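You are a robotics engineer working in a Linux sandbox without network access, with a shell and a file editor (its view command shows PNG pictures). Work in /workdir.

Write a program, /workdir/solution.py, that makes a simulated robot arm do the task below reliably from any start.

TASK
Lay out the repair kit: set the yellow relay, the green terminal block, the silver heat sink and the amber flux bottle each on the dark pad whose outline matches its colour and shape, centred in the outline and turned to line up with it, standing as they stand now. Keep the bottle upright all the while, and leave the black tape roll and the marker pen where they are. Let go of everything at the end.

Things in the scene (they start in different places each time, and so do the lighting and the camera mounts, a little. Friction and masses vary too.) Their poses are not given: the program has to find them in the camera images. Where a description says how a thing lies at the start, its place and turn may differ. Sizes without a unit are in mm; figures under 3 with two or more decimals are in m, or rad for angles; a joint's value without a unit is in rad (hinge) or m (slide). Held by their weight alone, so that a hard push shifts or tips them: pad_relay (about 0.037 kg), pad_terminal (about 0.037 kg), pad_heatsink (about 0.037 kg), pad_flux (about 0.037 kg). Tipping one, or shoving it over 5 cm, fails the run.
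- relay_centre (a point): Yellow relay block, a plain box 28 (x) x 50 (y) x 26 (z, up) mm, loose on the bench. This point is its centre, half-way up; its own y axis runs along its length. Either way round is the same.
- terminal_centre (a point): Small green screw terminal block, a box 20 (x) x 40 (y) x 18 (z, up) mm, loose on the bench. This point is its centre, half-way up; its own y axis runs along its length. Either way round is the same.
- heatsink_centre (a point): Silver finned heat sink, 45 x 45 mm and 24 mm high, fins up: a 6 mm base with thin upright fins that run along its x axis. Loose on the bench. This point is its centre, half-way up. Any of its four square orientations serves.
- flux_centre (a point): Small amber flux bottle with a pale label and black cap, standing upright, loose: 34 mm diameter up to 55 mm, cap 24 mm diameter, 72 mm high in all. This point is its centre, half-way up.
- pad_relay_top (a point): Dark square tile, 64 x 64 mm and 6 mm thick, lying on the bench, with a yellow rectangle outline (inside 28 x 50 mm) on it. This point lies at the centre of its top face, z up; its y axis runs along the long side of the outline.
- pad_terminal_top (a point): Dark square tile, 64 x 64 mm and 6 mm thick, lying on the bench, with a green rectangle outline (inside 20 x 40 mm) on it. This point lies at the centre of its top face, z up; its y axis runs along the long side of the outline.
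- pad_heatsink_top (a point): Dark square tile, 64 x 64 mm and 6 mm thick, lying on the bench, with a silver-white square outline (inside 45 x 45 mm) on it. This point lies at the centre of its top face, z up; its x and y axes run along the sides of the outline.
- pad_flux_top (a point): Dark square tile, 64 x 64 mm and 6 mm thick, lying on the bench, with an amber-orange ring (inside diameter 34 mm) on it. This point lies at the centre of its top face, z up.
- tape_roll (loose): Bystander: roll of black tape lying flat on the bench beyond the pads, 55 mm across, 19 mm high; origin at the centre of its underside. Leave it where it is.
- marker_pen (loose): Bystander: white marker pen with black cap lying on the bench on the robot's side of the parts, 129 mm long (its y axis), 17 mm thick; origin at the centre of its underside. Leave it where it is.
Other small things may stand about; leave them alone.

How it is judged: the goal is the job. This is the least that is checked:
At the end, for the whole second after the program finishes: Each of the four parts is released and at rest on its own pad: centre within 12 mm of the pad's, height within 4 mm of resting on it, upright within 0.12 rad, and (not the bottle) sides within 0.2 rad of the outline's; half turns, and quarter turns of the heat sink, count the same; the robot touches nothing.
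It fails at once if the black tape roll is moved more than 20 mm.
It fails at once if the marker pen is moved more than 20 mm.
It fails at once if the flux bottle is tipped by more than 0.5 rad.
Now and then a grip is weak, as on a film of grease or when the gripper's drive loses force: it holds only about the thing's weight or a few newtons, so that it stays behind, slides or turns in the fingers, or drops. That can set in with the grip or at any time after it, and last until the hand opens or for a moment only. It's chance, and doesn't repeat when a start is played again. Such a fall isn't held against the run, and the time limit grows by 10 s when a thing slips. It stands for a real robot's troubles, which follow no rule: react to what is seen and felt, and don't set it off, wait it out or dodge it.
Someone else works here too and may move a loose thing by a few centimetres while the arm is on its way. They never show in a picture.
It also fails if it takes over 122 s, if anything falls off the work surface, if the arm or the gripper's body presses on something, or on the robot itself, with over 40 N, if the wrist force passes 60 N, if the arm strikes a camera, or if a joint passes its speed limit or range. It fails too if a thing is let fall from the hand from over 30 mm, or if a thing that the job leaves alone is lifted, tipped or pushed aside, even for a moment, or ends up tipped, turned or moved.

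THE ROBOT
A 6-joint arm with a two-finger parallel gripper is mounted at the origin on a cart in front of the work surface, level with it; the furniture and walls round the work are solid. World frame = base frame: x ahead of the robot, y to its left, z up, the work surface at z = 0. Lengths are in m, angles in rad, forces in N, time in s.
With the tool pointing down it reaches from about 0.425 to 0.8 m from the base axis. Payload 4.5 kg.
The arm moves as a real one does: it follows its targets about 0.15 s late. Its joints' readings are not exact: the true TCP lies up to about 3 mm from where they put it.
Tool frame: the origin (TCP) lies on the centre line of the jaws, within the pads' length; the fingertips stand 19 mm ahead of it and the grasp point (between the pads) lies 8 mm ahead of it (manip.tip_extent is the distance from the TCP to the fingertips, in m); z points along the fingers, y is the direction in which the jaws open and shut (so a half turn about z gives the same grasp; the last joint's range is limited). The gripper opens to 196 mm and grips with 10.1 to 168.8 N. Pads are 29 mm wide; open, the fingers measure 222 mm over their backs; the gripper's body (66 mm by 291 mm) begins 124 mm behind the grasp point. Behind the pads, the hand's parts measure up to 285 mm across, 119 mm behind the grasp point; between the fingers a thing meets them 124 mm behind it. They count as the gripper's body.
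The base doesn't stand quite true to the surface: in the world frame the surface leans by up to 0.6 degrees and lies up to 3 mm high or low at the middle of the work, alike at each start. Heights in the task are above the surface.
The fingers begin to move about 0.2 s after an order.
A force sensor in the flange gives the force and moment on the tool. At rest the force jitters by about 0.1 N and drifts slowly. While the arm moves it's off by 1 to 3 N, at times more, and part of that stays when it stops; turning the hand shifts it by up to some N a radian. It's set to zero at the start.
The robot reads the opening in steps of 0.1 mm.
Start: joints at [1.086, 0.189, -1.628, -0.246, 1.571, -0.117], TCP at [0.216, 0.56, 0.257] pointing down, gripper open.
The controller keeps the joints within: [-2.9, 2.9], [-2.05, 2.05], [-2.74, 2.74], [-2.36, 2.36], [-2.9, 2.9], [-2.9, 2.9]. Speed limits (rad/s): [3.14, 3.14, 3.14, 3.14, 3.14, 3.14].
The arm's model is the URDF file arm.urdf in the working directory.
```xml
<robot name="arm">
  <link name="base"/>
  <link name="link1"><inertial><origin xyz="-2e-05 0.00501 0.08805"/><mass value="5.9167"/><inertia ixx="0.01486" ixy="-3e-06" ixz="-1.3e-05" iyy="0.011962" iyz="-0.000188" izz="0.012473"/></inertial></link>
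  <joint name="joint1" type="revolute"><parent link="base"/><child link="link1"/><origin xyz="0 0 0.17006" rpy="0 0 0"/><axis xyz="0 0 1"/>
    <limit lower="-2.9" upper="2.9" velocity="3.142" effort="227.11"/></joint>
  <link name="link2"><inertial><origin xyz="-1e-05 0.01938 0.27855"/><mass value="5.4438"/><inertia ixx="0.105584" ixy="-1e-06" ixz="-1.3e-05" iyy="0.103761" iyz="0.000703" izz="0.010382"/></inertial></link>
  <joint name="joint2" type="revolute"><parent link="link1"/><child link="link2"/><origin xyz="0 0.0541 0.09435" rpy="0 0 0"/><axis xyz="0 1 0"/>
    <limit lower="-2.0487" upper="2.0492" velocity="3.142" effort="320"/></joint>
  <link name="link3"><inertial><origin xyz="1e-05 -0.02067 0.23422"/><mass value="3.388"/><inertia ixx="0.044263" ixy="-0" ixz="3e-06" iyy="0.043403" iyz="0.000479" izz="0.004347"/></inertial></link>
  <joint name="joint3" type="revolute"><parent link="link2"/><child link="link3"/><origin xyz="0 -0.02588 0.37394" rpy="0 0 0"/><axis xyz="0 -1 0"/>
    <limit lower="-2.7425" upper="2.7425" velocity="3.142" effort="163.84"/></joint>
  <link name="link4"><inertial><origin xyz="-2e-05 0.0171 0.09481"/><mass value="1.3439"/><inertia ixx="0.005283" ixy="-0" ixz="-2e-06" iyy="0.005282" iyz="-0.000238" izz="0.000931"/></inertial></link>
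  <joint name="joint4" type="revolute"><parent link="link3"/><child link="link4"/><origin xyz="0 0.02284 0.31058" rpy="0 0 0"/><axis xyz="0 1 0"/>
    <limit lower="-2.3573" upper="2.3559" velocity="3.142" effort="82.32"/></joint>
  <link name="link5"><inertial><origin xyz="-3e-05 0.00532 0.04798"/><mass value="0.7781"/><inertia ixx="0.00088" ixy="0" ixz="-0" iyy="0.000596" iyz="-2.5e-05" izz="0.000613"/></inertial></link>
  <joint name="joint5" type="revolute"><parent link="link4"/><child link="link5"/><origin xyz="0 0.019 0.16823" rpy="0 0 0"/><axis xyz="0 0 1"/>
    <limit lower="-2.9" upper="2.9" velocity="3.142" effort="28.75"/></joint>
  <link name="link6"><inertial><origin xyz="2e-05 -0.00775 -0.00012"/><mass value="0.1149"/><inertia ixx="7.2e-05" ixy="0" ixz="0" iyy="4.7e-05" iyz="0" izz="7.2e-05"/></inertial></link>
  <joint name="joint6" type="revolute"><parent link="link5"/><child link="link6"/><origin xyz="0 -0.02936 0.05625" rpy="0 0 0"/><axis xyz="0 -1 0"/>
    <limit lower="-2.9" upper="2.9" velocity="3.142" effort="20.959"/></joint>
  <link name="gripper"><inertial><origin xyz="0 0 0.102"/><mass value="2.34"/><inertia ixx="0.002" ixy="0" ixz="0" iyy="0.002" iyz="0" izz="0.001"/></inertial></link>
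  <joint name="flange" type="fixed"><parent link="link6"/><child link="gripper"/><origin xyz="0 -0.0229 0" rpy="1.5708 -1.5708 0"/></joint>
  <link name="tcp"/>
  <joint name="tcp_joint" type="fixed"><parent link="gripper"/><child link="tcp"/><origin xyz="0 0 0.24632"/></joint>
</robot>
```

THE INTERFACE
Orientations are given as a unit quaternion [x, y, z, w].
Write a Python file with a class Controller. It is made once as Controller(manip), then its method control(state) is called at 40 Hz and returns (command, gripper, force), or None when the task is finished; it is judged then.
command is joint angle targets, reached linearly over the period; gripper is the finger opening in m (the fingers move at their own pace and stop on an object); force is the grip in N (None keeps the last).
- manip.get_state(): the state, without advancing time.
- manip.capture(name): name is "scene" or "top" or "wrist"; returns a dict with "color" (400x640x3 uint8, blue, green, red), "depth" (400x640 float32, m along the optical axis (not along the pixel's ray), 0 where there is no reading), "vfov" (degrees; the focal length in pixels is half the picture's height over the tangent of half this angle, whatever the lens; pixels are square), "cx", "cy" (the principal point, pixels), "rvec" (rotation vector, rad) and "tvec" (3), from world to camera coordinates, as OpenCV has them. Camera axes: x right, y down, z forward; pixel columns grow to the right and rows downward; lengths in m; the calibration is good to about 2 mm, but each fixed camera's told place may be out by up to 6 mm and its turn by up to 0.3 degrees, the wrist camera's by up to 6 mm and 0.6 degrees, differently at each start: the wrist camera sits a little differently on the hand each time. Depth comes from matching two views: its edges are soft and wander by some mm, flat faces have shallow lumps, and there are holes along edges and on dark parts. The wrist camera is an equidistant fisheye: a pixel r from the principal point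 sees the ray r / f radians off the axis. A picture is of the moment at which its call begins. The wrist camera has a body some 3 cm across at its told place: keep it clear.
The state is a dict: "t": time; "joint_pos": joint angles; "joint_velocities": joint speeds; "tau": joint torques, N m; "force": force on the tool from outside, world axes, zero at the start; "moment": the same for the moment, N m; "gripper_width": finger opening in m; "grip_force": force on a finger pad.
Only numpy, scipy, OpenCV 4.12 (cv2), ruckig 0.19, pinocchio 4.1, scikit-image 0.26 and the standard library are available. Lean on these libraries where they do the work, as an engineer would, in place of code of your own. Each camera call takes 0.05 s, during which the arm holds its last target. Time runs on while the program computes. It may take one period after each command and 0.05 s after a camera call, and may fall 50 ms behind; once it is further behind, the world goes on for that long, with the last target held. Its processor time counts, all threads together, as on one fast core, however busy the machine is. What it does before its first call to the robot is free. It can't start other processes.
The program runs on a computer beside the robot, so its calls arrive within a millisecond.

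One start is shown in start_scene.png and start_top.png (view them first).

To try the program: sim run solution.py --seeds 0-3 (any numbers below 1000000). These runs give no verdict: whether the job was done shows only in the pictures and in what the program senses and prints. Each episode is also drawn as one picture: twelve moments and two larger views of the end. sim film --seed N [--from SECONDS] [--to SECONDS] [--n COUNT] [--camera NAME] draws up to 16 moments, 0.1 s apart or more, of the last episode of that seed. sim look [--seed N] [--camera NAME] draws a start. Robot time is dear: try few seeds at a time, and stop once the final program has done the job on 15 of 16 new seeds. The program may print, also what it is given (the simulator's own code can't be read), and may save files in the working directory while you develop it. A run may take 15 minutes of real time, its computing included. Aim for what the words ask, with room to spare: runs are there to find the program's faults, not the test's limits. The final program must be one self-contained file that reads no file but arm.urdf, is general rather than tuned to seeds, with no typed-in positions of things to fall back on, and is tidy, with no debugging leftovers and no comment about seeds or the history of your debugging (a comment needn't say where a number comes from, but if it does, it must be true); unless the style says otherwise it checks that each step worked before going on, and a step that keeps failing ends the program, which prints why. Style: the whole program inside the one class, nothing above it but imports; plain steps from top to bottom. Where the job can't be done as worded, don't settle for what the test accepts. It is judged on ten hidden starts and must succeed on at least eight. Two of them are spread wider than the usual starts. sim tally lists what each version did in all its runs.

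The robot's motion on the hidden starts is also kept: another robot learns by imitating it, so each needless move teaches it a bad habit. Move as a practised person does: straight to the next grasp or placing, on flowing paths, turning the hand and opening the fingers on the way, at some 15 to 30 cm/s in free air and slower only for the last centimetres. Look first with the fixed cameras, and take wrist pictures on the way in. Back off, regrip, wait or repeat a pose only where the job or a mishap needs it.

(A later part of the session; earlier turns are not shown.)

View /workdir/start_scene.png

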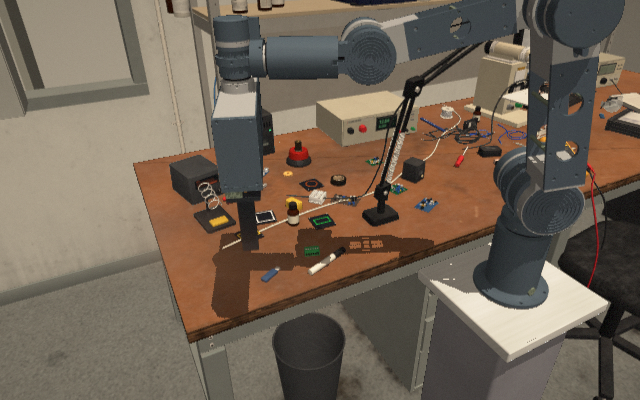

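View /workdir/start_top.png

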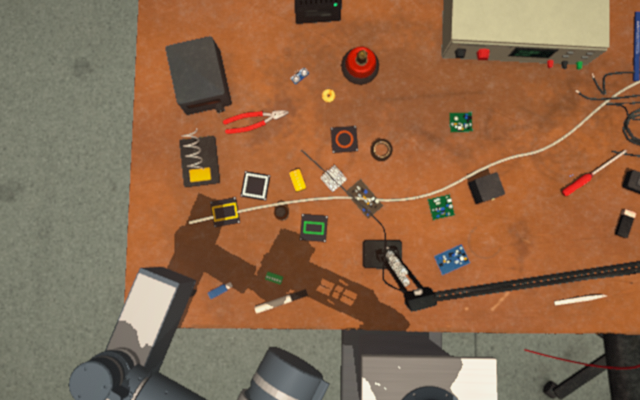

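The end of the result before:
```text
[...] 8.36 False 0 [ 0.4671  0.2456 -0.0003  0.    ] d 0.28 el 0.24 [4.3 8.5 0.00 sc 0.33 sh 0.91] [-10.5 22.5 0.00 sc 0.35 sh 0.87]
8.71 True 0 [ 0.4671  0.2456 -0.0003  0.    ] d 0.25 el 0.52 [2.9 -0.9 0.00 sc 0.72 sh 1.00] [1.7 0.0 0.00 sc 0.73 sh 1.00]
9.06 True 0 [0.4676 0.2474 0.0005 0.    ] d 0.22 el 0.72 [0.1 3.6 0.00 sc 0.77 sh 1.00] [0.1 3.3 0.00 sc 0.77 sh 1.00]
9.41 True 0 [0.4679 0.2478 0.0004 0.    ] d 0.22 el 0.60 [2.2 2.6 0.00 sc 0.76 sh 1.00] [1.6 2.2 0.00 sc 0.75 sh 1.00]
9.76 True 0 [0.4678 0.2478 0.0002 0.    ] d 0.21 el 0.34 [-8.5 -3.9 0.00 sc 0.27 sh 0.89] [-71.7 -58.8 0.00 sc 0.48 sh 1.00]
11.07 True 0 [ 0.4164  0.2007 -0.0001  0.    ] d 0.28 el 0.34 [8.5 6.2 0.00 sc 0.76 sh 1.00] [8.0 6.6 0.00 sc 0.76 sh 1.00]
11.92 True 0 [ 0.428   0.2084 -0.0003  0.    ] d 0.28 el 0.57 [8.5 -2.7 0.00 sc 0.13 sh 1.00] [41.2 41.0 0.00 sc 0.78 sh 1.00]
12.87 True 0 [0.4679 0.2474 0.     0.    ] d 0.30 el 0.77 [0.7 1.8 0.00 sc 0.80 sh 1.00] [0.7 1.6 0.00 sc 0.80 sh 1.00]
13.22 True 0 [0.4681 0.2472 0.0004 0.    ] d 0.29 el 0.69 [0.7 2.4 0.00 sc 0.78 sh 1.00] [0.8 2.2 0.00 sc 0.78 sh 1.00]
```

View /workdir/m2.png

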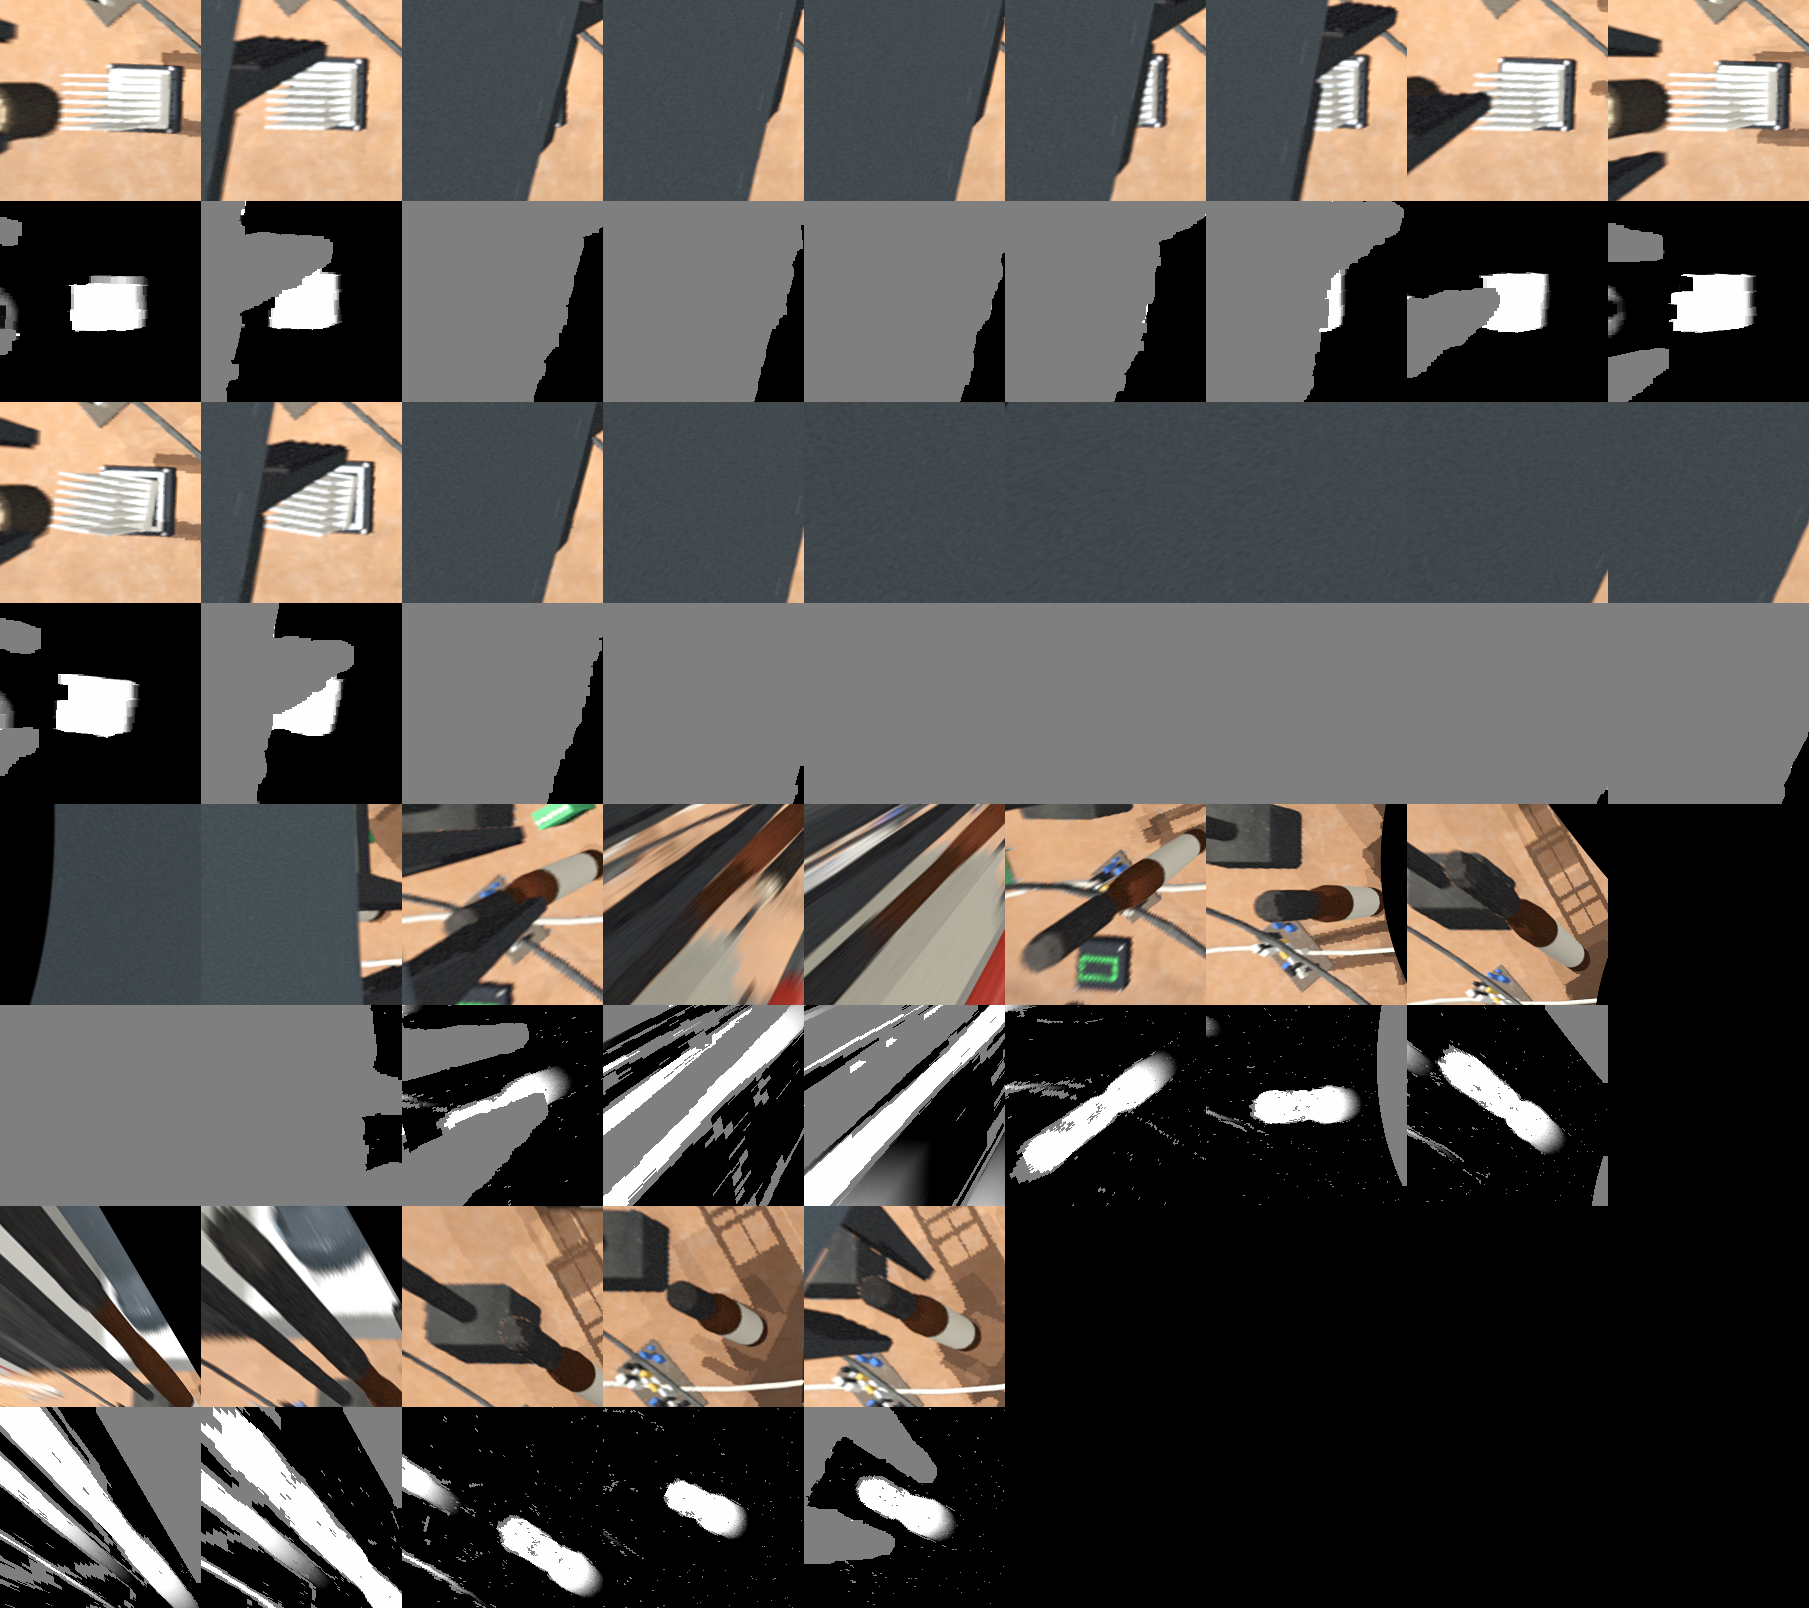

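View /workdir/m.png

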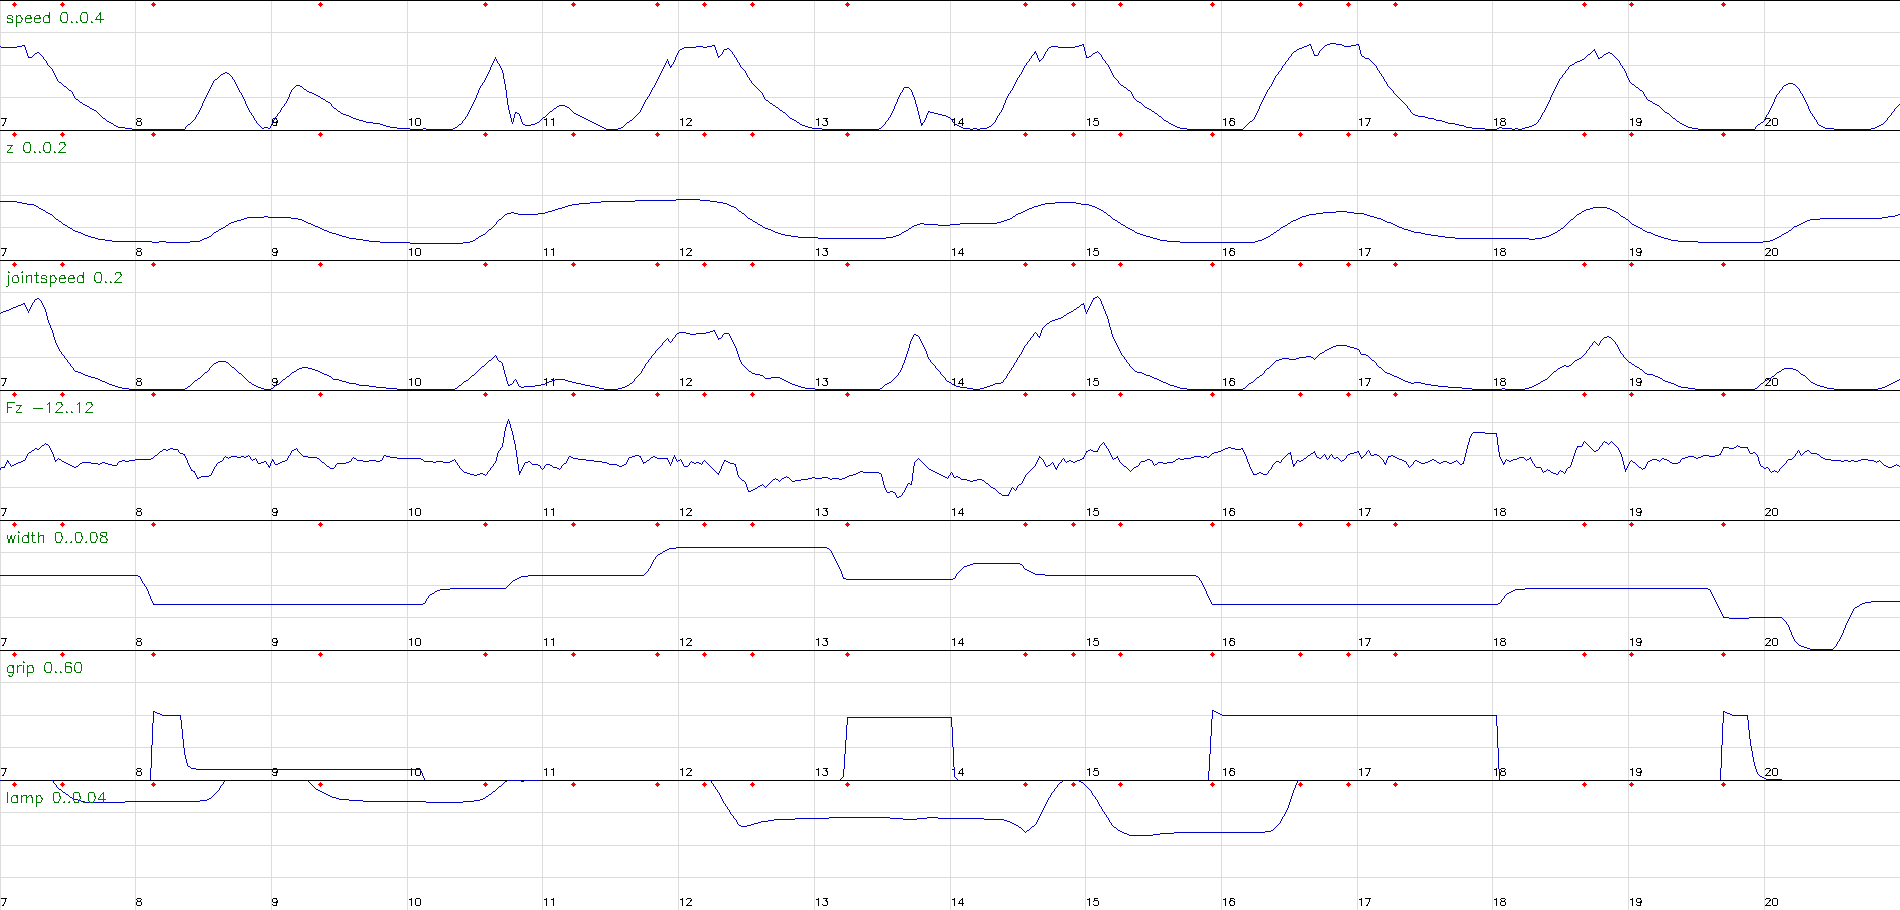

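```bash
cd /workdir; export OMP_NUM_THREADS=1 OPENBLAS_NUM_THREADS=1; sed -n 84,420p solution.py
```

```text
                               place=np.zeros(4), skew=0.0, weight=0.0, misses=0, tries=0)

    def control(self, state):
        self.state = state
        try:
            next(self.script)
        except StopIteration:
            return None
        except RuntimeError as reason:
            print(f"Stopped: {reason}.")
            return None
        return self.solve_joints(self.pose[None])[0][0], self.opening, self.GRIP_FORCE

    # ------------------------------------------------------------------ the job

    def job(self):
        self.survey()
        while True:
            yield from self.find_lost_things()
            waiting = [part for part in self.parts if not self.is_placed(part)]
            if not waiting:
                yield from self.look_over(self.pose)
                if all(self.is_placed(part) and part.weight and not self.is_lost(part) for part in self.parts):
                    break
                for part in self.parts:
                    part.misses += 2 * (not part.weight)
                continue
            step = self.plan_step(waiting)
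            step.part.tries += 1
            if step.part.tries > self.MAX_TRIES:
                raise RuntimeError(f"the {step.part.name} is not on its pad after {self.MAX_TRIES} tries")
            if (yield from self.pick_up(step)):
                yield from self.put_down(step)
        for part in self.parts:
            distance, angle = self.error_on_pad(part)
            print(f"The {part.name} is on its pad, {distance * 1000:.1f} mm and {angle:.2f} rad off.")

    def survey(self):
        """Calibrates the cameras, finds the parts and pads, and maps everything else as obstacles."""
        tool = self.tool_frame(self.state["joint_pos"])
        self.home = self.pose = np.r_[tool[:3, 3], np.arctan2(tool[1, 0], tool[0, 0]), 0.0]
        self.opening = self.state["gripper_width"]
        top, wrist = self.take_picture("top"), self.take_picture("wrist")
        self.calibrate_wrist(wrist)
        self.calibrate_top(top, wrist)
        for thing in self.things:
            self.find_from_above(top, thing)
        self.map_obstacles(top, wrist)

    def pick_up(self, step):
        """Goes to the part, watching it on the way in, and grips it. Returns whether it is in the hand."""
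        part, width = step.part, step.grasp.width[0]

        def watch(view):
            self.observe(view, [part, part.pad] + [other for other in self.parts if other is not part])
            return None if self.is_lost(part) else self.pick_pose(step)

        outcome = yield from self.move(step.path, watch, opening=width + self.JAW_ROOM, touch_force=8.0)
        if outcome != "arrived" or not part.weight:
            print(f"The {part.name} is not where it was expected: looking again.")
            if outcome != "changed":
                yield from self.look_over(part.place)
            return False

        self.opening = 0.0
        yield
        step.path = self.path_to_goal(step, self.pose)
        gripped = yield from self.wait_until(lambda: self.state["grip_force"] > 0.8 * self.GRIP_FORCE, 0.8)
        if not step.path or not gripped or abs(self.state["gripper_width"] - width) > 0.004:
            print(f"The grip on the {part.name} will not do: gripping again.")
            yield from self.let_go(width)
            return False
        return True

    def put_down(self, step):
        """Carries the part to its goal, watching that it stays in the hand, and sets it down by touch."""
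        part, width, origin = step.part, self.state["gripper_width"], self.bare_spot(step.part, step.part.place)
        first = self.take_picture("wrist")
        pixels, start = self.pixels_of(first, part), self.tcp()

        def watch(view):
            self.observe(view, [part.pad] + [other for other in self.parts if other is not part])
            shifts = np.abs(view.depth[pixels] - first.depth[pixels])[view.depth[pixels] > 0]
            slid = min(np.percentile(shifts, 70), 0.02) if len(shifts) else 0.0
            if slid > step.sag + 0.003:
                print(f"The {part.name} has slid in the fingers.")
                step.sag = slid + 0.004
                return None
            return self.put_pose(step)

        def feel():
            if self.state["gripper_width"] < width - 0.004:
                return "dropped"
            part.place[:2] = self.tcp()[:2]
            is_weak = self.state["grip_force"] < 0.4 * self.GRIP_FORCE
            if is_weak and step.goal is not origin and np.linalg.norm(self.tcp() - start) < 0.01:
                return "weak"
            return None

        while (outcome := (yield from self.move(step.path, watch, feel, touch_force=3.5))) in ("changed", "weak"):
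            step.path = self.path_to_goal(step, self.pose, 0.0) if outcome == "changed" else None
            if not step.path:
                print(f"Putting the {part.name} back: " + ("the grip is weak." if outcome == "weak" else "no way through."))
                step.goal, step.put_turn = origin, step.pick_turn
                step.path = self.path_to_goal(step, self.pose, 0.0)
            if not step.path:
                raise RuntimeError(f"there is nowhere to put the {part.name} down")
        if outcome == "dropped":
            print(f"The {part.name} has slipped out of the hand.")
            part.misses = 2
        else:
            part.place = self.resting_place(step.goal)
        part.place[3], part.weight = self.pose[3] - step.pick_turn, 0.0
        yield from self.let_go(width)

    def let_go(self, width):
        self.opening = width + self.RELEASE_ROOM
        yield

    def look_over(self, place):
        """Takes the hand to where the wrist camera has a good view of a place, looking as it goes."""
        rise, facing = self.rise_needed(), np.array([np.cos(self.pose[3]), np.sin(self.pose[3])])
        for extra, away in itertools.product((0.0, 0.04), (0.0, 0.03, 0.06)):
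            height = max(self.pose[2] + rise + 0.01, self.bench_z + 0.09) + extra
            goal = np.r_[place[:2] + away * facing, height, self.pose[3:]]
            if path := self.plan_path(self.pose, goal, rise, 0.0, self.opening):
                break
        else:
            return

        def watch(view):
            self.observe(view, self.things)
            return goal

        path.looks = []
        yield from self.move(path, watch)
        yield from self.wait_until(lambda: abs(self.tcp()[2] - goal[2]) < 0.005, 0.3)
        watch(self.take_picture("wrist"))

    def find_lost_things(self):
        """Looks for whatever is not where it should be: with the wrist camera, then from above."""
        for thing in filter(self.is_lost, self.things):
            yield from self.look_over(thing.place)
        if any(map(self.is_lost, self.things)):
            path = self.plan_path(self.pose, self.home, 0.0, 0.0, self.opening)
            if not path:
                raise RuntimeError("the arm cannot get out of the top camera's way")
            yield from self.move(path, lambda view: self.home)
            yield from self.wait_until(lambda: np.abs(self.state["joint_velocities"]).max() < 0.05, 1.0)
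            view = self.take_picture("top")
            for thing in filter(self.is_lost, self.things):
                self.find_from_above(view, thing)

    @staticmethod
    def is_lost(thing):
        return thing.misses >= 2

    def error_on_pad(self, part):
        """How far the part is from the middle of its pad, and how far turned from the outline."""
        error = part.place - part.pad.place
        return np.hypot(*error[:2]), abs(self.wrap(error[3], part.turn))

    def is_placed(self, part):
        distance, angle = self.error_on_pad(part)
        return distance < 0.006 and angle < 0.07 + abs(part.pad.skew)

    @staticmethod
    def wrap(angle, period):
        return (angle + period / 2) % period - period / 2 if period else 0.0

    # ------------------------------------------------------------------ moving

    def tcp(self):
        return self.tool_frame(self.state["joint_pos"])[:3, 3]

    def wait_until(self, condition, timeout):
        deadline = self.state["t"] + timeout
        while not condition() and self.state["t"] < deadline:
            yield
        return condition()

    def move(self, path, watch, feel=None, opening=None, touch_force=None):
        """Follows a path, showing wrist pictures to `watch` and bending the end to the pose that it returns.

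        Returns "arrived", or why it stopped short: "touched", "dropped", or the scene has "changed".
        """
        if self.opening:
            yield from self.wait_until(lambda: self.state["gripper_width"] > self.opening - 0.005, 0.8)
        # The generator's axes are the time along the path, and the bend in x, y, z and yaw.
        generator, given, result = Ruckig(5, self.PERIOD), InputParameter(5), OutputParameter(5)
        given.synchronization = Synchronization.No
        given.current_position, given.target_position = [0.0] * 5, [path.end, 0, 0, 0, 0]
        given.max_velocity = [1.0, 0.05, 0.05, 0.03, 0.5]
        given.max_acceleration = [5.0, 0.4, 0.4, 0.3, 4.0]
        given.max_jerk = [50.0, 4.0, 4.0, 3.0, 40.0]
        looks, looked, outcome, forces = list(path.looks), False, "arrived", []
        status, along, deadline = Result.Working, 0.0, np.inf
        while self.state["t"] < deadline:
            # A picture holds the target for two periods: one is made up before it and one after.
            look = bool(looks) and along >= looks[0] and outcome == "arrived"
            for _ in range(2 if look or looked else 1):
                status = generator.update(given, result)
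                result.pass_to_input(given)
            along, *bend = result.new_position
            self.pose = path.pose(min(along, path.end)) + (*bend, 0.0)
            if opening is not None and along >= path.clear:
                self.opening = opening
            yield

            looked, height = look, self.tcp()[2]
            forces.append(self.state["force"][2])
            if touch_force and along > path.descent and forces[-1] - np.median(forces[-14:][:10]) > touch_force:
                self.pose[2] = height
                return "touched"
            trouble = feel() if feel else None
            if look and not trouble:
                looks = [time for time in looks if time > along]
                goal = watch(self.take_picture("wrist"))
                bend = None if goal is None else (goal - path.pose(path.end))[:4]
                if goal is None or np.linalg.norm(bend[:3]) > 0.012 or abs(bend[3]) > 0.25 or not path.is_clear(along):
                    trouble = "changed"
                elif along >= path.clear:
                    given.target_position, status = [path.end, *bend], Result.Working
            if trouble and outcome not in (trouble, "dropped"):
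                outcome, status = trouble, Result.Working
                given.control_interface = ControlInterface.Velocity
            if status == Result.Finished:
                if not feel or outcome != "arrived" or height - self.pose[2] < 0.0008:
                    break
                deadline = min(deadline, self.state["t"] + 0.4)
        return outcome

    # ------------------------------------------------------------------ planning paths

    def plan_path(self, start, goal, rise, descent, opening, carried=None):
        """A clear path between hand poses: straight up, over in an arc, and straight down. None if there is none.

        The arc is a Bezier curve whose three inner points are nudged for as long as that pays.
        """
        up = np.eye(5)[2]
        low, high = start + rise * up, goal + descent * up
        last = high + up * (min(0.035, np.hypot(*(goal - start)[:2]) + rise) if descent else 0.0)
        first = low + up * (np.clip(last[2] - low[2], 0.02, 0.05) if rise else 0.0)
        inner = np.array([first, (first + last) / 2, last])
        steps = np.diag([0.03, 0.03, 0.02, 0.25, 0.2])[:4 if carried else 5]
        nudges = [np.outer(points, step) for step in np.vstack([steps, -steps]) if step[2] >= 0
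                  for points in ((1, 1, 0), (0, 2, 0), (0, 1, 1))]
        others = [part for part in self.parts if not carried or part is not carried.part]
        groups = [self.low_obstacles, self.tall_obstacles, np.vstack([self.points_of(part, part.place) for part in others])]
        held = self.held_shape(carried.part, carried.grasp) if carried else None

        def arcs(options, count):
            points = np.array([[low, *option, high] for option in options])
            return BPoly(points.transpose(1, 0, 2)[:, None], [0, 1])(np.linspace(0, 1, count))

        def costs(options):
            poses = arcs(options, 27)
            joints, reachable = self.solve_joints(poses.reshape(-1, 5))
            crowding = self.crowding(self.gaps(joints, opening, groups, held)).sum(0) + 20 * ~reachable
            joints, crowding = joints.reshape(27, -1, 6), crowding.reshape(27, -1)[2:-2]
            time = self.travel_time(poses[:-1], joints[:-1], poses[1:], joints[1:]).sum(0)
            return time + crowding.mean(0) + 0.2 * crowding.max(0), crowding.max(0)

        (cost,), (crowding,) = costs([inner])
        for _ in range(8):
            if crowding < (0.1 if descent else 5.0):
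                break
            new_costs, new_crowding = costs(inner + nudges)
            best = new_costs.argmin()
            if new_costs[best] > cost - 0.04:
                break
            inner, cost, crowding = inner + nudges[best], new_costs[best], new_crowding[best]

        poses = np.vstack([np.linspace(start, low, 8, endpoint=False), arcs([inner], 65)[:-1, 0], np.linspace(high, goal, 17)])
        joints, reachable = self.solve_joints(poses)
        gaps = self.gaps(joints[8:], opening, groups, held)
        wanted = np.minimum((self.LEAST_GAP, 2 * self.LEAST_GAP, self.LEAST_GAP), gaps[:, 0])
        wanted[1] = min(wanted[1], max(gaps[1, -17:].min(), self.LEAST_GAP))
        if not reachable[8:].all() or (gaps.min(1) < wanted - 0.0015).any():
            return None
        path = self.time_path(poses, joints, np.pad(gaps[1], (8, 0), "edge"),
                              0.02 if carried else 0.05 if descent else 0.15, 0.003 + (carried.sag if carried else 0.0))
        planned_for = np.array([part.place[:2] for part in others])

        def is_clear(along):
            moved = [self.points_of(part, part.place) for part, place in zip(others, planned_for)
                     if np.hypot(*(part.place[:2] - place)) > 0.008]
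            ahead = joints[path.times >= min(along, path.end)][::-2]
            return not moved or self.gaps(ahead, opening, [[], [], np.vstack(moved)], held)[2].min() > self.LEAST_GAP

        path.is_clear = is_clear
        return path

    def pick_pose(self, step):
        return self.hand_poses(step.part, step.part.place, step.grasp, step.pick_turn)[0]

    def put_pose(self, step):
        """The hand's pose for setting a part down, a little low so that the part is sure to touch."""
        return self.hand_poses(step.part, self.resting_place(step.goal) - (0, 0, self.PRESS, 0), step.grasp, step.put_turn)[0]

    def path_to_part(self, step):
        descent = step.part.size[2] + 0.01 - step.grasp.tip_height[0]
        return self.plan_path(self.pose, self.pick_pose(step), self.rise_needed(), descent, step.grasp.width[0] + self.JAW_ROOM)

    def path_to_goal(self, step, start, rise=0.012):
        goal = self.put_pose(step)
        descent = 0.012 + step.sag
        if np.hypot(*(goal - start)[:2]) < 0.01 and not rise:
            descent = min(descent, max(start[2] - goal[2], 0.002))
        return self.plan_path(start, goal, rise, descent, step.grasp.width[0], step)

    def rise_needed(self):
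        """How far the open hand must go straight up to be above the parts next to it."""
        tips = self.pose[2] - self.tip_drop(self.pose[4])
        near = [part for part in self.parts if np.hypot(*(part.place[:2] - self.pose[:2])) < 0.05]
        return max([part.place[2] + part.size[2] + 0.006 - tips for part in near] + [0.0])

    def time_path(self, poses, joints, gaps, final_speed, final_length):
        """Gives a path its timing: brisk in the open, slower near obstacles and over the last centimetres."""
        lengths = np.linalg.norm(np.diff(poses[:, :3], axis=0), axis=1)
        done = np.cumsum(lengths) - lengths / 2
        left = lengths.sum() - done
        speed = np.minimum.reduce([np.full(len(done), self.CRUISE_SPEED), 0.1 + 4 * done, 0.04 + 12 * gaps[1:],
                                   final_speed + 4.5 * np.maximum(left - final_length, 0)])
        turning = (np.abs(np.diff(joints, axis=0)) / self.JOINT_SPEEDS).max(1)
        turning = gaussian_filter1d(maximum_filter1d(turning, 3), 1.5) * (turning > 0)
        times = np.r_[0, np.cumsum(np.maximum(lengths / speed, turning) + 1e-6)]
        last_look = np.interp(-0.015, -left, times[1:])
        looks = [time for time in np.arange(last_look, 0.1, -0.35)[::-1]]
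        return SimpleNamespace(pose=make_interp_spline(times, poses, k=1), times=times, end=times[-1], clear=times[11],
                               descent=times[-19], looks=looks)

    def travel_time(self, pose_a, joints_a, pose_b, joints_b):
        """A rough time for going from one hand pose to another."""
        return np.hypot(np.linalg.norm((pose_b - pose_a)[..., :3], axis=-1) / self.CRUISE_SPEED,
                        np.linalg.norm((joints_b - joints_a) / self.JOINT_SPEEDS, axis=-1))
```

```bash
cd /workdir && wc -l solution.py && sed -n 1,420p solution.py
```

```bash
cd /workdir && sed -n 420,780p solution.py
```

```bash
cd /workdir && sed -n 780,1100p solution.py; cat mkdev.py; cat t3.py; cat an.py
```

```text
1083 solution.py
import itertools
from types import SimpleNamespace

import cv2
import numpy as np
import pinocchio as pin
from ruckig import ControlInterface, InputParameter, OutputParameter, Result, Ruckig, Synchronization
from scipy.interpolate import BPoly, make_interp_spline
from scipy.ndimage import gaussian_filter1d, maximum_filter1d
from scipy.optimize import least_squares
from scipy.spatial import cKDTree
from scipy.spatial.transform import Rotation
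from skimage.morphology import remove_small_holes


class Controller:
    """Sets four parts on their pads, keeping the whole arm clear of what stands on the bench.

    A hand pose is (x, y, z, yaw, lean): the jaws always shut along a level line, and the hand
    leans about that line towards its camera. Leaning lets the arm reach round tall things.
    A part is put down with the lean it was picked up with, so it stays upright.
    """

    PERIOD = 0.025
    MAX_TRIES = 6

    # name: (size along x, y and z, turn after which it looks the same; 0 for a round thing)
    PARTS = {
        "relay": ((0.028, 0.050, 0.026), np.pi),
        "terminal": ((0.020, 0.040, 0.018), np.pi),
        "heat sink": ((0.045, 0.045, 0.024), np.pi / 2),
        "bottle": ((0.034, 0.034, 0.072), 0.0),
    }
    PAD_SIZE = (0.064, 0.064, 0.006)
    OUTLINE_WIDTH = 0.005
    BOTTLE_SHOULDER, CAP_RADIUS = 0.055, 0.012
    REACH = (0.36, 0.78)

    # The arm's shape: (joint whose frame it is in, centre, half sizes, is a cylinder about y).
    ARM_SHAPES = (
        (2, (0, 0.025, 0.195), (0.032, 0.043, 0.135), False),
        (3, (0, 0.0435, 0), (0.050, 0.0765, 0.050), True),
        (3, (0, -0.0245, 0.160), (0.031, 0.031, 0.120), False),
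        (3, (0, -0.0245, 0.311), (0.046, 0.078, 0.046), True),
        (4, (0, 0.019, 0.150), (0.034, 0.034, 0.110), False),
    )
    # The hand's fixed shape in the tool frame, as (centre, half sizes): wrist, body, camera.
    HAND_SHAPES = (
        ((0, 0, -0.310), (0.036, 0.036, 0.062)),
        ((0, 0, -0.181), (0.033, 0.146, 0.065)),
        ((0.075, -0.0165, -0.226), (0.015, 0.015, 0.015)),
    )
    FINGER_HALF_WIDTH, FINGER_THICKNESS = 0.0145, 0.013
    # Where the wrist camera sees the hand, in the tool frame.
    BODY_FACE_X, BODY_EDGE_Z, FINGER_FACE_X = 0.0313, -0.1256, 0.013

    GRIP_FORCE = 30.0
    JAW_ROOM, RELEASE_ROOM = 0.018, 0.010
    TIP_GAP = 0.004
    PRESS = 0.0015
    LEANS = np.radians([0, 10, 15, 20, 25, 30, 35, 40, 45, 50, 55, 60, 64, 67, 70])
    LEAST_GAP, GOOD_GAP = 0.006, 0.018
    PADDING, ROUNDING = 0.003, 0.004
    REGRASP_COST = 8.0
    CRUISE_SPEED = 0.28
    JOINT_SPEEDS = np.array([0.9, 0.9, 1.3, 1.5, 1.5, 2.0])

    def __init__(self, manip):
        self.manip = manip
        self.model = pin.buildModelFromUrdf("arm.urdf")
        self.data = self.model.createData()
        self.tcp_frame = self.model.getFrameId("tcp")
        self.parts = [self.new_thing(name, size, turn) for name, (size, turn) in self.PARTS.items()]
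        for part in self.parts:
            part.pad = self.new_thing(part.name, self.PAD_SIZE, part.turn, outline=tuple(part.size[:2]))
        self.things = [part.pad for part in self.parts] + self.parts
        self.corrections = {name: (np.eye(4), 1.0) for name in ("top", "wrist")}
        self.script = self.job()

    @staticmethod
    def new_thing(name, size, turn, outline=None):
        """A part, or with an outline its pad. `place` is x, y, height of the underside, and yaw."""
        return SimpleNamespace(name=name, size=np.array(size), turn=turn, outline=outline,
                               place=np.zeros(4), skew=0.0, weight=0.0, misses=0, tries=0)

    def control(self, state):
        self.state = state
        try:
            next(self.script)
        except StopIteration:
            return None
        except RuntimeError as reason:
            print(f"Stopped: {reason}.")
            return None
        return self.solve_joints(self.pose[None])[0][0], self.opening, self.GRIP_FORCE

    # ------------------------------------------------------------------ the job

    def job(self):
        self.survey()
        while True:
            yield from self.find_lost_things()
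            waiting = [part for part in self.parts if not self.is_placed(part)]
            if not waiting:
                yield from self.look_over(self.pose)
                if all(self.is_placed(part) and part.weight and not self.is_lost(part) for part in self.parts):
                    break
                for part in self.parts:
                    part.misses += 2 * (not part.weight)
                continue
            step = self.plan_step(waiting)
            step.part.tries += 1
            if step.part.tries > self.MAX_TRIES:
                raise RuntimeError(f"the {step.part.name} is not on its pad after {self.MAX_TRIES} tries")
            if (yield from self.pick_up(step)):
                yield from self.put_down(step)
        for part in self.parts:
            distance, angle = self.error_on_pad(part)
            print(f"The {part.name} is on its pad, {distance * 1000:.1f} mm and {angle:.2f} rad off.")

    def survey(self):
        """Calibrates the cameras, finds the parts and pads, and maps everything else as obstacles."""
        tool = self.tool_frame(self.state["joint_pos"])
        self.home = self.pose = np.r_[tool[:3, 3], np.arctan2(tool[1, 0], tool[0, 0]), 0.0]
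        self.opening = self.state["gripper_width"]
        top, wrist = self.take_picture("top"), self.take_picture("wrist")
        self.calibrate_wrist(wrist)
        self.calibrate_top(top, wrist)
        for thing in self.things:
            self.find_from_above(top, thing)
        self.map_obstacles(top, wrist)

    def pick_up(self, step):
        """Goes to the part, watching it on the way in, and grips it. Returns whether it is in the hand."""
        part, width = step.part, step.grasp.width[0]

        def watch(view):
            self.observe(view, [part, part.pad] + [other for other in self.parts if other is not part])
            return None if self.is_lost(part) else self.pick_pose(step)

        outcome = yield from self.move(step.path, watch, opening=width + self.JAW_ROOM, touch_force=8.0)
        if outcome != "arrived" or not part.weight:
            print(f"The {part.name} is not where it was expected: looking again.")
            if outcome != "changed":
                yield from self.look_over(part.place)
            return False

        self.opening = 0.0
        yield
        step.path = self.path_to_goal(step, self.pose)
        gripped = yield from self.wait_until(lambda: self.state["grip_force"] > 0.8 * self.GRIP_FORCE, 0.8)
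        if not step.path or not gripped or abs(self.state["gripper_width"] - width) > 0.004:
            print(f"The grip on the {part.name} will not do: gripping again.")
            yield from self.let_go(width)
            return False
        return True

    def put_down(self, step):
        """Carries the part to its goal, watching that it stays in the hand, and sets it down by touch."""
        part, width, origin = step.part, self.state["gripper_width"], self.bare_spot(step.part, step.part.place)
        first = self.take_picture("wrist")
        pixels, start = self.pixels_of(first, part), self.tcp()

        def watch(view):
            self.observe(view, [part.pad] + [other for other in self.parts if other is not part])
            shifts = np.abs(view.depth[pixels] - first.depth[pixels])[view.depth[pixels] > 0]
            slid = min(np.percentile(shifts, 70), 0.02) if len(shifts) else 0.0
            if slid > step.sag + 0.003:
                print(f"The {part.name} has slid in the fingers.")
                step.sag = slid + 0.004
                return None
            return self.put_pose(step)

        def feel():
            if self.state["gripper_width"] < width - 0.004:
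                return "dropped"
            part.place[:2] = self.tcp()[:2]
            is_weak = self.state["grip_force"] < 0.4 * self.GRIP_FORCE
            if is_weak and step.goal is not origin and np.linalg.norm(self.tcp() - start) < 0.01:
                return "weak"
            return None

        while (outcome := (yield from self.move(step.path, watch, feel, touch_force=3.5))) in ("changed", "weak"):
            step.path = self.path_to_goal(step, self.pose, 0.0) if outcome == "changed" else None
            if not step.path:
                print(f"Putting the {part.name} back: " + ("the grip is weak." if outcome == "weak" else "no way through."))
                step.goal, step.put_turn = origin, step.pick_turn
                step.path = self.path_to_goal(step, self.pose, 0.0)
            if not step.path:
                raise RuntimeError(f"there is nowhere to put the {part.name} down")
        if outcome == "dropped":
            print(f"The {part.name} has slipped out of the hand.")
            part.misses = 2
        else:
            part.place = self.resting_place(step.goal)
        part.place[3], part.weight = self.pose[3] - step.pick_turn, 0.0
        yield from self.let_go(width)

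    def let_go(self, width):
        self.opening = width + self.RELEASE_ROOM
        yield

    def look_over(self, place):
        """Takes the hand to where the wrist camera has a good view of a place, looking as it goes."""
        rise, facing = self.rise_needed(), np.array([np.cos(self.pose[3]), np.sin(self.pose[3])])
        for extra, away in itertools.product((0.0, 0.04), (0.0, 0.03, 0.06)):
            height = max(self.pose[2] + rise + 0.01, self.bench_z + 0.09) + extra
            goal = np.r_[place[:2] + away * facing, height, self.pose[3:]]
            if path := self.plan_path(self.pose, goal, rise, 0.0, self.opening):
                break
        else:
            return

        def watch(view):
            self.observe(view, self.things)
            return goal

        path.looks = []
        yield from self.move(path, watch)
        yield from self.wait_until(lambda: abs(self.tcp()[2] - goal[2]) < 0.005, 0.3)
        watch(self.take_picture("wrist"))

    def find_lost_things(self):
        """Looks for whatever is not where it should be: with the wrist camera, then from above."""
        for thing in filter(self.is_lost, self.things):
            yield from self.look_over(thing.place)
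        if any(map(self.is_lost, self.things)):
            path = self.plan_path(self.pose, self.home, 0.0, 0.0, self.opening)
            if not path:
                raise RuntimeError("the arm cannot get out of the top camera's way")
            yield from self.move(path, lambda view: self.home)
            yield from self.wait_until(lambda: np.abs(self.state["joint_velocities"]).max() < 0.05, 1.0)
            view = self.take_picture("top")
            for thing in filter(self.is_lost, self.things):
                self.find_from_above(view, thing)

    @staticmethod
    def is_lost(thing):
        return thing.misses >= 2

    def error_on_pad(self, part):
        """How far the part is from the middle of its pad, and how far turned from the outline."""
        error = part.place - part.pad.place
        return np.hypot(*error[:2]), abs(self.wrap(error[3], part.turn))

    def is_placed(self, part):
        distance, angle = self.error_on_pad(part)
        return distance < 0.006 and angle < 0.07 + abs(part.pad.skew)

    @staticmethod
    def wrap(angle, period):
        return (angle + period / 2) % period - period / 2 if period else 0.0

    # ------------------------------------------------------------------ moving

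    def tcp(self):
        return self.tool_frame(self.state["joint_pos"])[:3, 3]

    def wait_until(self, condition, timeout):
        deadline = self.state["t"] + timeout
        while not condition() and self.state["t"] < deadline:
            yield
        return condition()

    def move(self, path, watch, feel=None, opening=None, touch_force=None):
        """Follows a path, showing wrist pictures to `watch` and bending the end to the pose that it returns.

        Returns "arrived", or why it stopped short: "touched", "dropped", or the scene has "changed".
        """
        if self.opening:
            yield from self.wait_until(lambda: self.state["gripper_width"] > self.opening - 0.005, 0.8)
        # The generator's axes are the time along the path, and the bend in x, y, z and yaw.
        generator, given, result = Ruckig(5, self.PERIOD), InputParameter(5), OutputParameter(5)
        given.synchronization = Synchronization.No
        given.current_position, given.target_position = [0.0] * 5, [path.end, 0, 0, 0, 0]
        given.max_velocity = [1.0, 0.05, 0.05, 0.03, 0.5]
        given.max_acceleration = [5.0, 0.4, 0.4, 0.3, 4.0]
        given.max_jerk = [50.0, 4.0, 4.0, 3.0, 40.0]
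        looks, looked, outcome, forces = list(path.looks), False, "arrived", []
        status, along, deadline = Result.Working, 0.0, np.inf
        while self.state["t"] < deadline:
            # A picture holds the target for two periods: one is made up before it and one after.
            look = bool(looks) and along >= looks[0] and outcome == "arrived"
            for _ in range(2 if look or looked else 1):
                status = generator.update(given, result)
                result.pass_to_input(given)
            along, *bend = result.new_position
            self.pose = path.pose(min(along, path.end)) + (*bend, 0.0)
            if opening is not None and along >= path.clear:
                self.opening = opening
            yield

            looked, height = look, self.tcp()[2]
            forces.append(self.state["force"][2])
            if touch_force and along > path.descent and forces[-1] - np.median(forces[-14:][:10]) > touch_force:
                self.pose[2] = height
                return "touched"
            trouble = feel() if feel else None
            if look and not trouble:
                looks = [time for time in looks if time > along]
                goal = watch(self.take_picture("wrist"))
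                bend = None if goal is None else (goal - path.pose(path.end))[:4]
                if goal is None or np.linalg.norm(bend[:3]) > 0.012 or abs(bend[3]) > 0.25 or not path.is_clear(along):
                    trouble = "changed"
                elif along >= path.clear:
                    given.target_position, status = [path.end, *bend], Result.Working
            if trouble and outcome not in (trouble, "dropped"):
                outcome, status = trouble, Result.Working
                given.control_interface = ControlInterface.Velocity
            if status == Result.Finished:
                if not feel or outcome != "arrived" or height - self.pose[2] < 0.0008:
                    break
                deadline = min(deadline, self.state["t"] + 0.4)
        return outcome

    # ------------------------------------------------------------------ planning paths

    def plan_path(self, start, goal, rise, descent, opening, carried=None):
        """A clear path between hand poses: straight up, over in an arc, and straight down. None if there is none.

        The arc is a Bezier curve whose three inner points are nudged for as long as that pays.
        """
        up = np.eye(5)[2]
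        low, high = start + rise * up, goal + descent * up
        last = high + up * (min(0.035, np.hypot(*(goal - start)[:2]) + rise) if descent else 0.0)
        first = low + up * (np.clip(last[2] - low[2], 0.02, 0.05) if rise else 0.0)
        inner = np.array([first, (first + last) / 2, last])
        steps = np.diag([0.03, 0.03, 0.02, 0.25, 0.2])[:4 if carried else 5]
        nudges = [np.outer(points, step) for step in np.vstack([steps, -steps]) if step[2] >= 0
                  for points in ((1, 1, 0), (0, 2, 0), (0, 1, 1))]
        others = [part for part in self.parts if not carried or part is not carried.part]
        groups = [self.low_obstacles, self.tall_obstacles, np.vstack([self.points_of(part, part.place) for part in others])]
        held = self.held_shape(carried.part, carried.grasp) if carried else None

        def arcs(options, count):
            points = np.array([[low, *option, high] for option in options])
            return BPoly(points.transpose(1, 0, 2)[:, None], [0, 1])(np.linspace(0, 1, count))

        def costs(options):
            poses = arcs(options, 27)
            joints, reachable = self.solve_joints(poses.reshape(-1, 5))
            crowding = self.crowding(self.gaps(joints, opening, groups, held)).sum(0) + 20 * ~reachable
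            joints, crowding = joints.reshape(27, -1, 6), crowding.reshape(27, -1)[2:-2]
            time = self.travel_time(poses[:-1], joints[:-1], poses[1:], joints[1:]).sum(0)
            return time + crowding.mean(0) + 0.2 * crowding.max(0), crowding.max(0)

        (cost,), (crowding,) = costs([inner])
        for _ in range(8):
            if crowding < (0.1 if descent else 5.0):
                break
            new_costs, new_crowding = costs(inner + nudges)
            best = new_costs.argmin()
            if new_costs[best] > cost - 0.04:
                break
            inner, cost, crowding = inner + nudges[best], new_costs[best], new_crowding[best]

        poses = np.vstack([np.linspace(start, low, 8, endpoint=False), arcs([inner], 65)[:-1, 0], np.linspace(high, goal, 17)])
        joints, reachable = self.solve_joints(poses)
        gaps = self.gaps(joints[8:], opening, groups, held)
        wanted = np.minimum((self.LEAST_GAP, 2 * self.LEAST_GAP, self.LEAST_GAP), gaps[:, 0])
        wanted[1] = min(wanted[1], max(gaps[1, -17:].min(), self.LEAST_GAP))
        if not reachable[8:].all() or (gaps.min(1) < wanted - 0.0015).any():
            return None
        path = self.time_path(poses, joints, np.pad(gaps[1], (8, 0), "edge"),
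                              0.02 if carried else 0.05 if descent else 0.15, 0.003 + (carried.sag if carried else 0.0))
        planned_for = np.array([part.place[:2] for part in others])

        def is_clear(along):
            moved = [self.points_of(part, part.place) for part, place in zip(others, planned_for)
                     if np.hypot(*(part.place[:2] - place)) > 0.008]
            ahead = joints[path.times >= min(along, path.end)][::-2]
            return not moved or self.gaps(ahead, opening, [[], [], np.vstack(moved)], held)[2].min() > self.LEAST_GAP

        path.is_clear = is_clear
        return path

    def pick_pose(self, step):
        return self.hand_poses(step.part, step.part.place, step.grasp, step.pick_turn)[0]

    def put_pose(self, step):
        """The hand's pose for setting a part down, a little low so that the part is sure to touch."""
        return self.hand_poses(step.part, self.resting_place(step.goal) - (0, 0, self.PRESS, 0), step.grasp, step.put_turn)[0]

    def path_to_part(self, step):
        descent = step.part.size[2] + 0.01 - step.grasp.tip_height[0]
        return self.plan_path(self.pose, self.pick_pose(step), self.rise_needed(), descent, step.grasp.width[0] + self.JAW_ROOM)

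    def path_to_goal(self, step, start, rise=0.012):
        goal = self.put_pose(step)
        descent = 0.012 + step.sag
        if np.hypot(*(goal - start)[:2]) < 0.01 and not rise:
            descent = min(descent, max(start[2] - goal[2], 0.002))
        return self.plan_path(start, goal, rise, descent, step.grasp.width[0], step)

    def rise_needed(self):
        """How far the open hand must go straight up to be above the parts next to it."""
        tips = self.pose[2] - self.tip_drop(self.pose[4])
        near = [part for part in self.parts if np.hypot(*(part.place[:2] - self.pose[:2])) < 0.05]
        return max([part.place[2] + part.size[2] + 0.006 - tips for part in near] + [0.0])

    def time_path(self, poses, joints, gaps, final_speed, final_length):
        """Gives a path its timing: brisk in the open, slower near obstacles and over the last centimetres."""
        lengths = np.linalg.norm(np.diff(poses[:, :3], axis=0), axis=1)
        done = np.cumsum(lengths) - lengths / 2
        left = lengths.sum() - done
        speed = np.minimum.reduce([np.full(len(done), self.CRUISE_SPEED), 0.1 + 4 * done, 0.04 + 12 * gaps[1:],
                                   final_speed + 4.5 * np.maximum(left - final_length, 0)])
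        turning = (np.abs(np.diff(joints, axis=0)) / self.JOINT_SPEEDS).max(1)
        turning = gaussian_filter1d(maximum_filter1d(turning, 3), 1.5) * (turning > 0)
        times = np.r_[0, np.cumsum(np.maximum(lengths / speed, turning) + 1e-6)]
        last_look = np.interp(-0.015, -left, times[1:])
        looks = [time for time in np.arange(last_look, 0.1, -0.35)[::-1]]
        return SimpleNamespace(pose=make_interp_spline(times, poses, k=1), times=times, end=times[-1], clear=times[11],
                               descent=times[-19], looks=looks)

    def travel_time(self, pose_a, joints_a, pose_b, joints_b):
        """A rough time for going from one hand pose to another."""
        return np.hypot(np.linalg.norm((pose_b - pose_a)[..., :3], axis=-1) / self.CRUISE_SPEED,
                        np.linalg.norm((joints_b - joints_a) / self.JOINT_SPEEDS, axis=-1))
```

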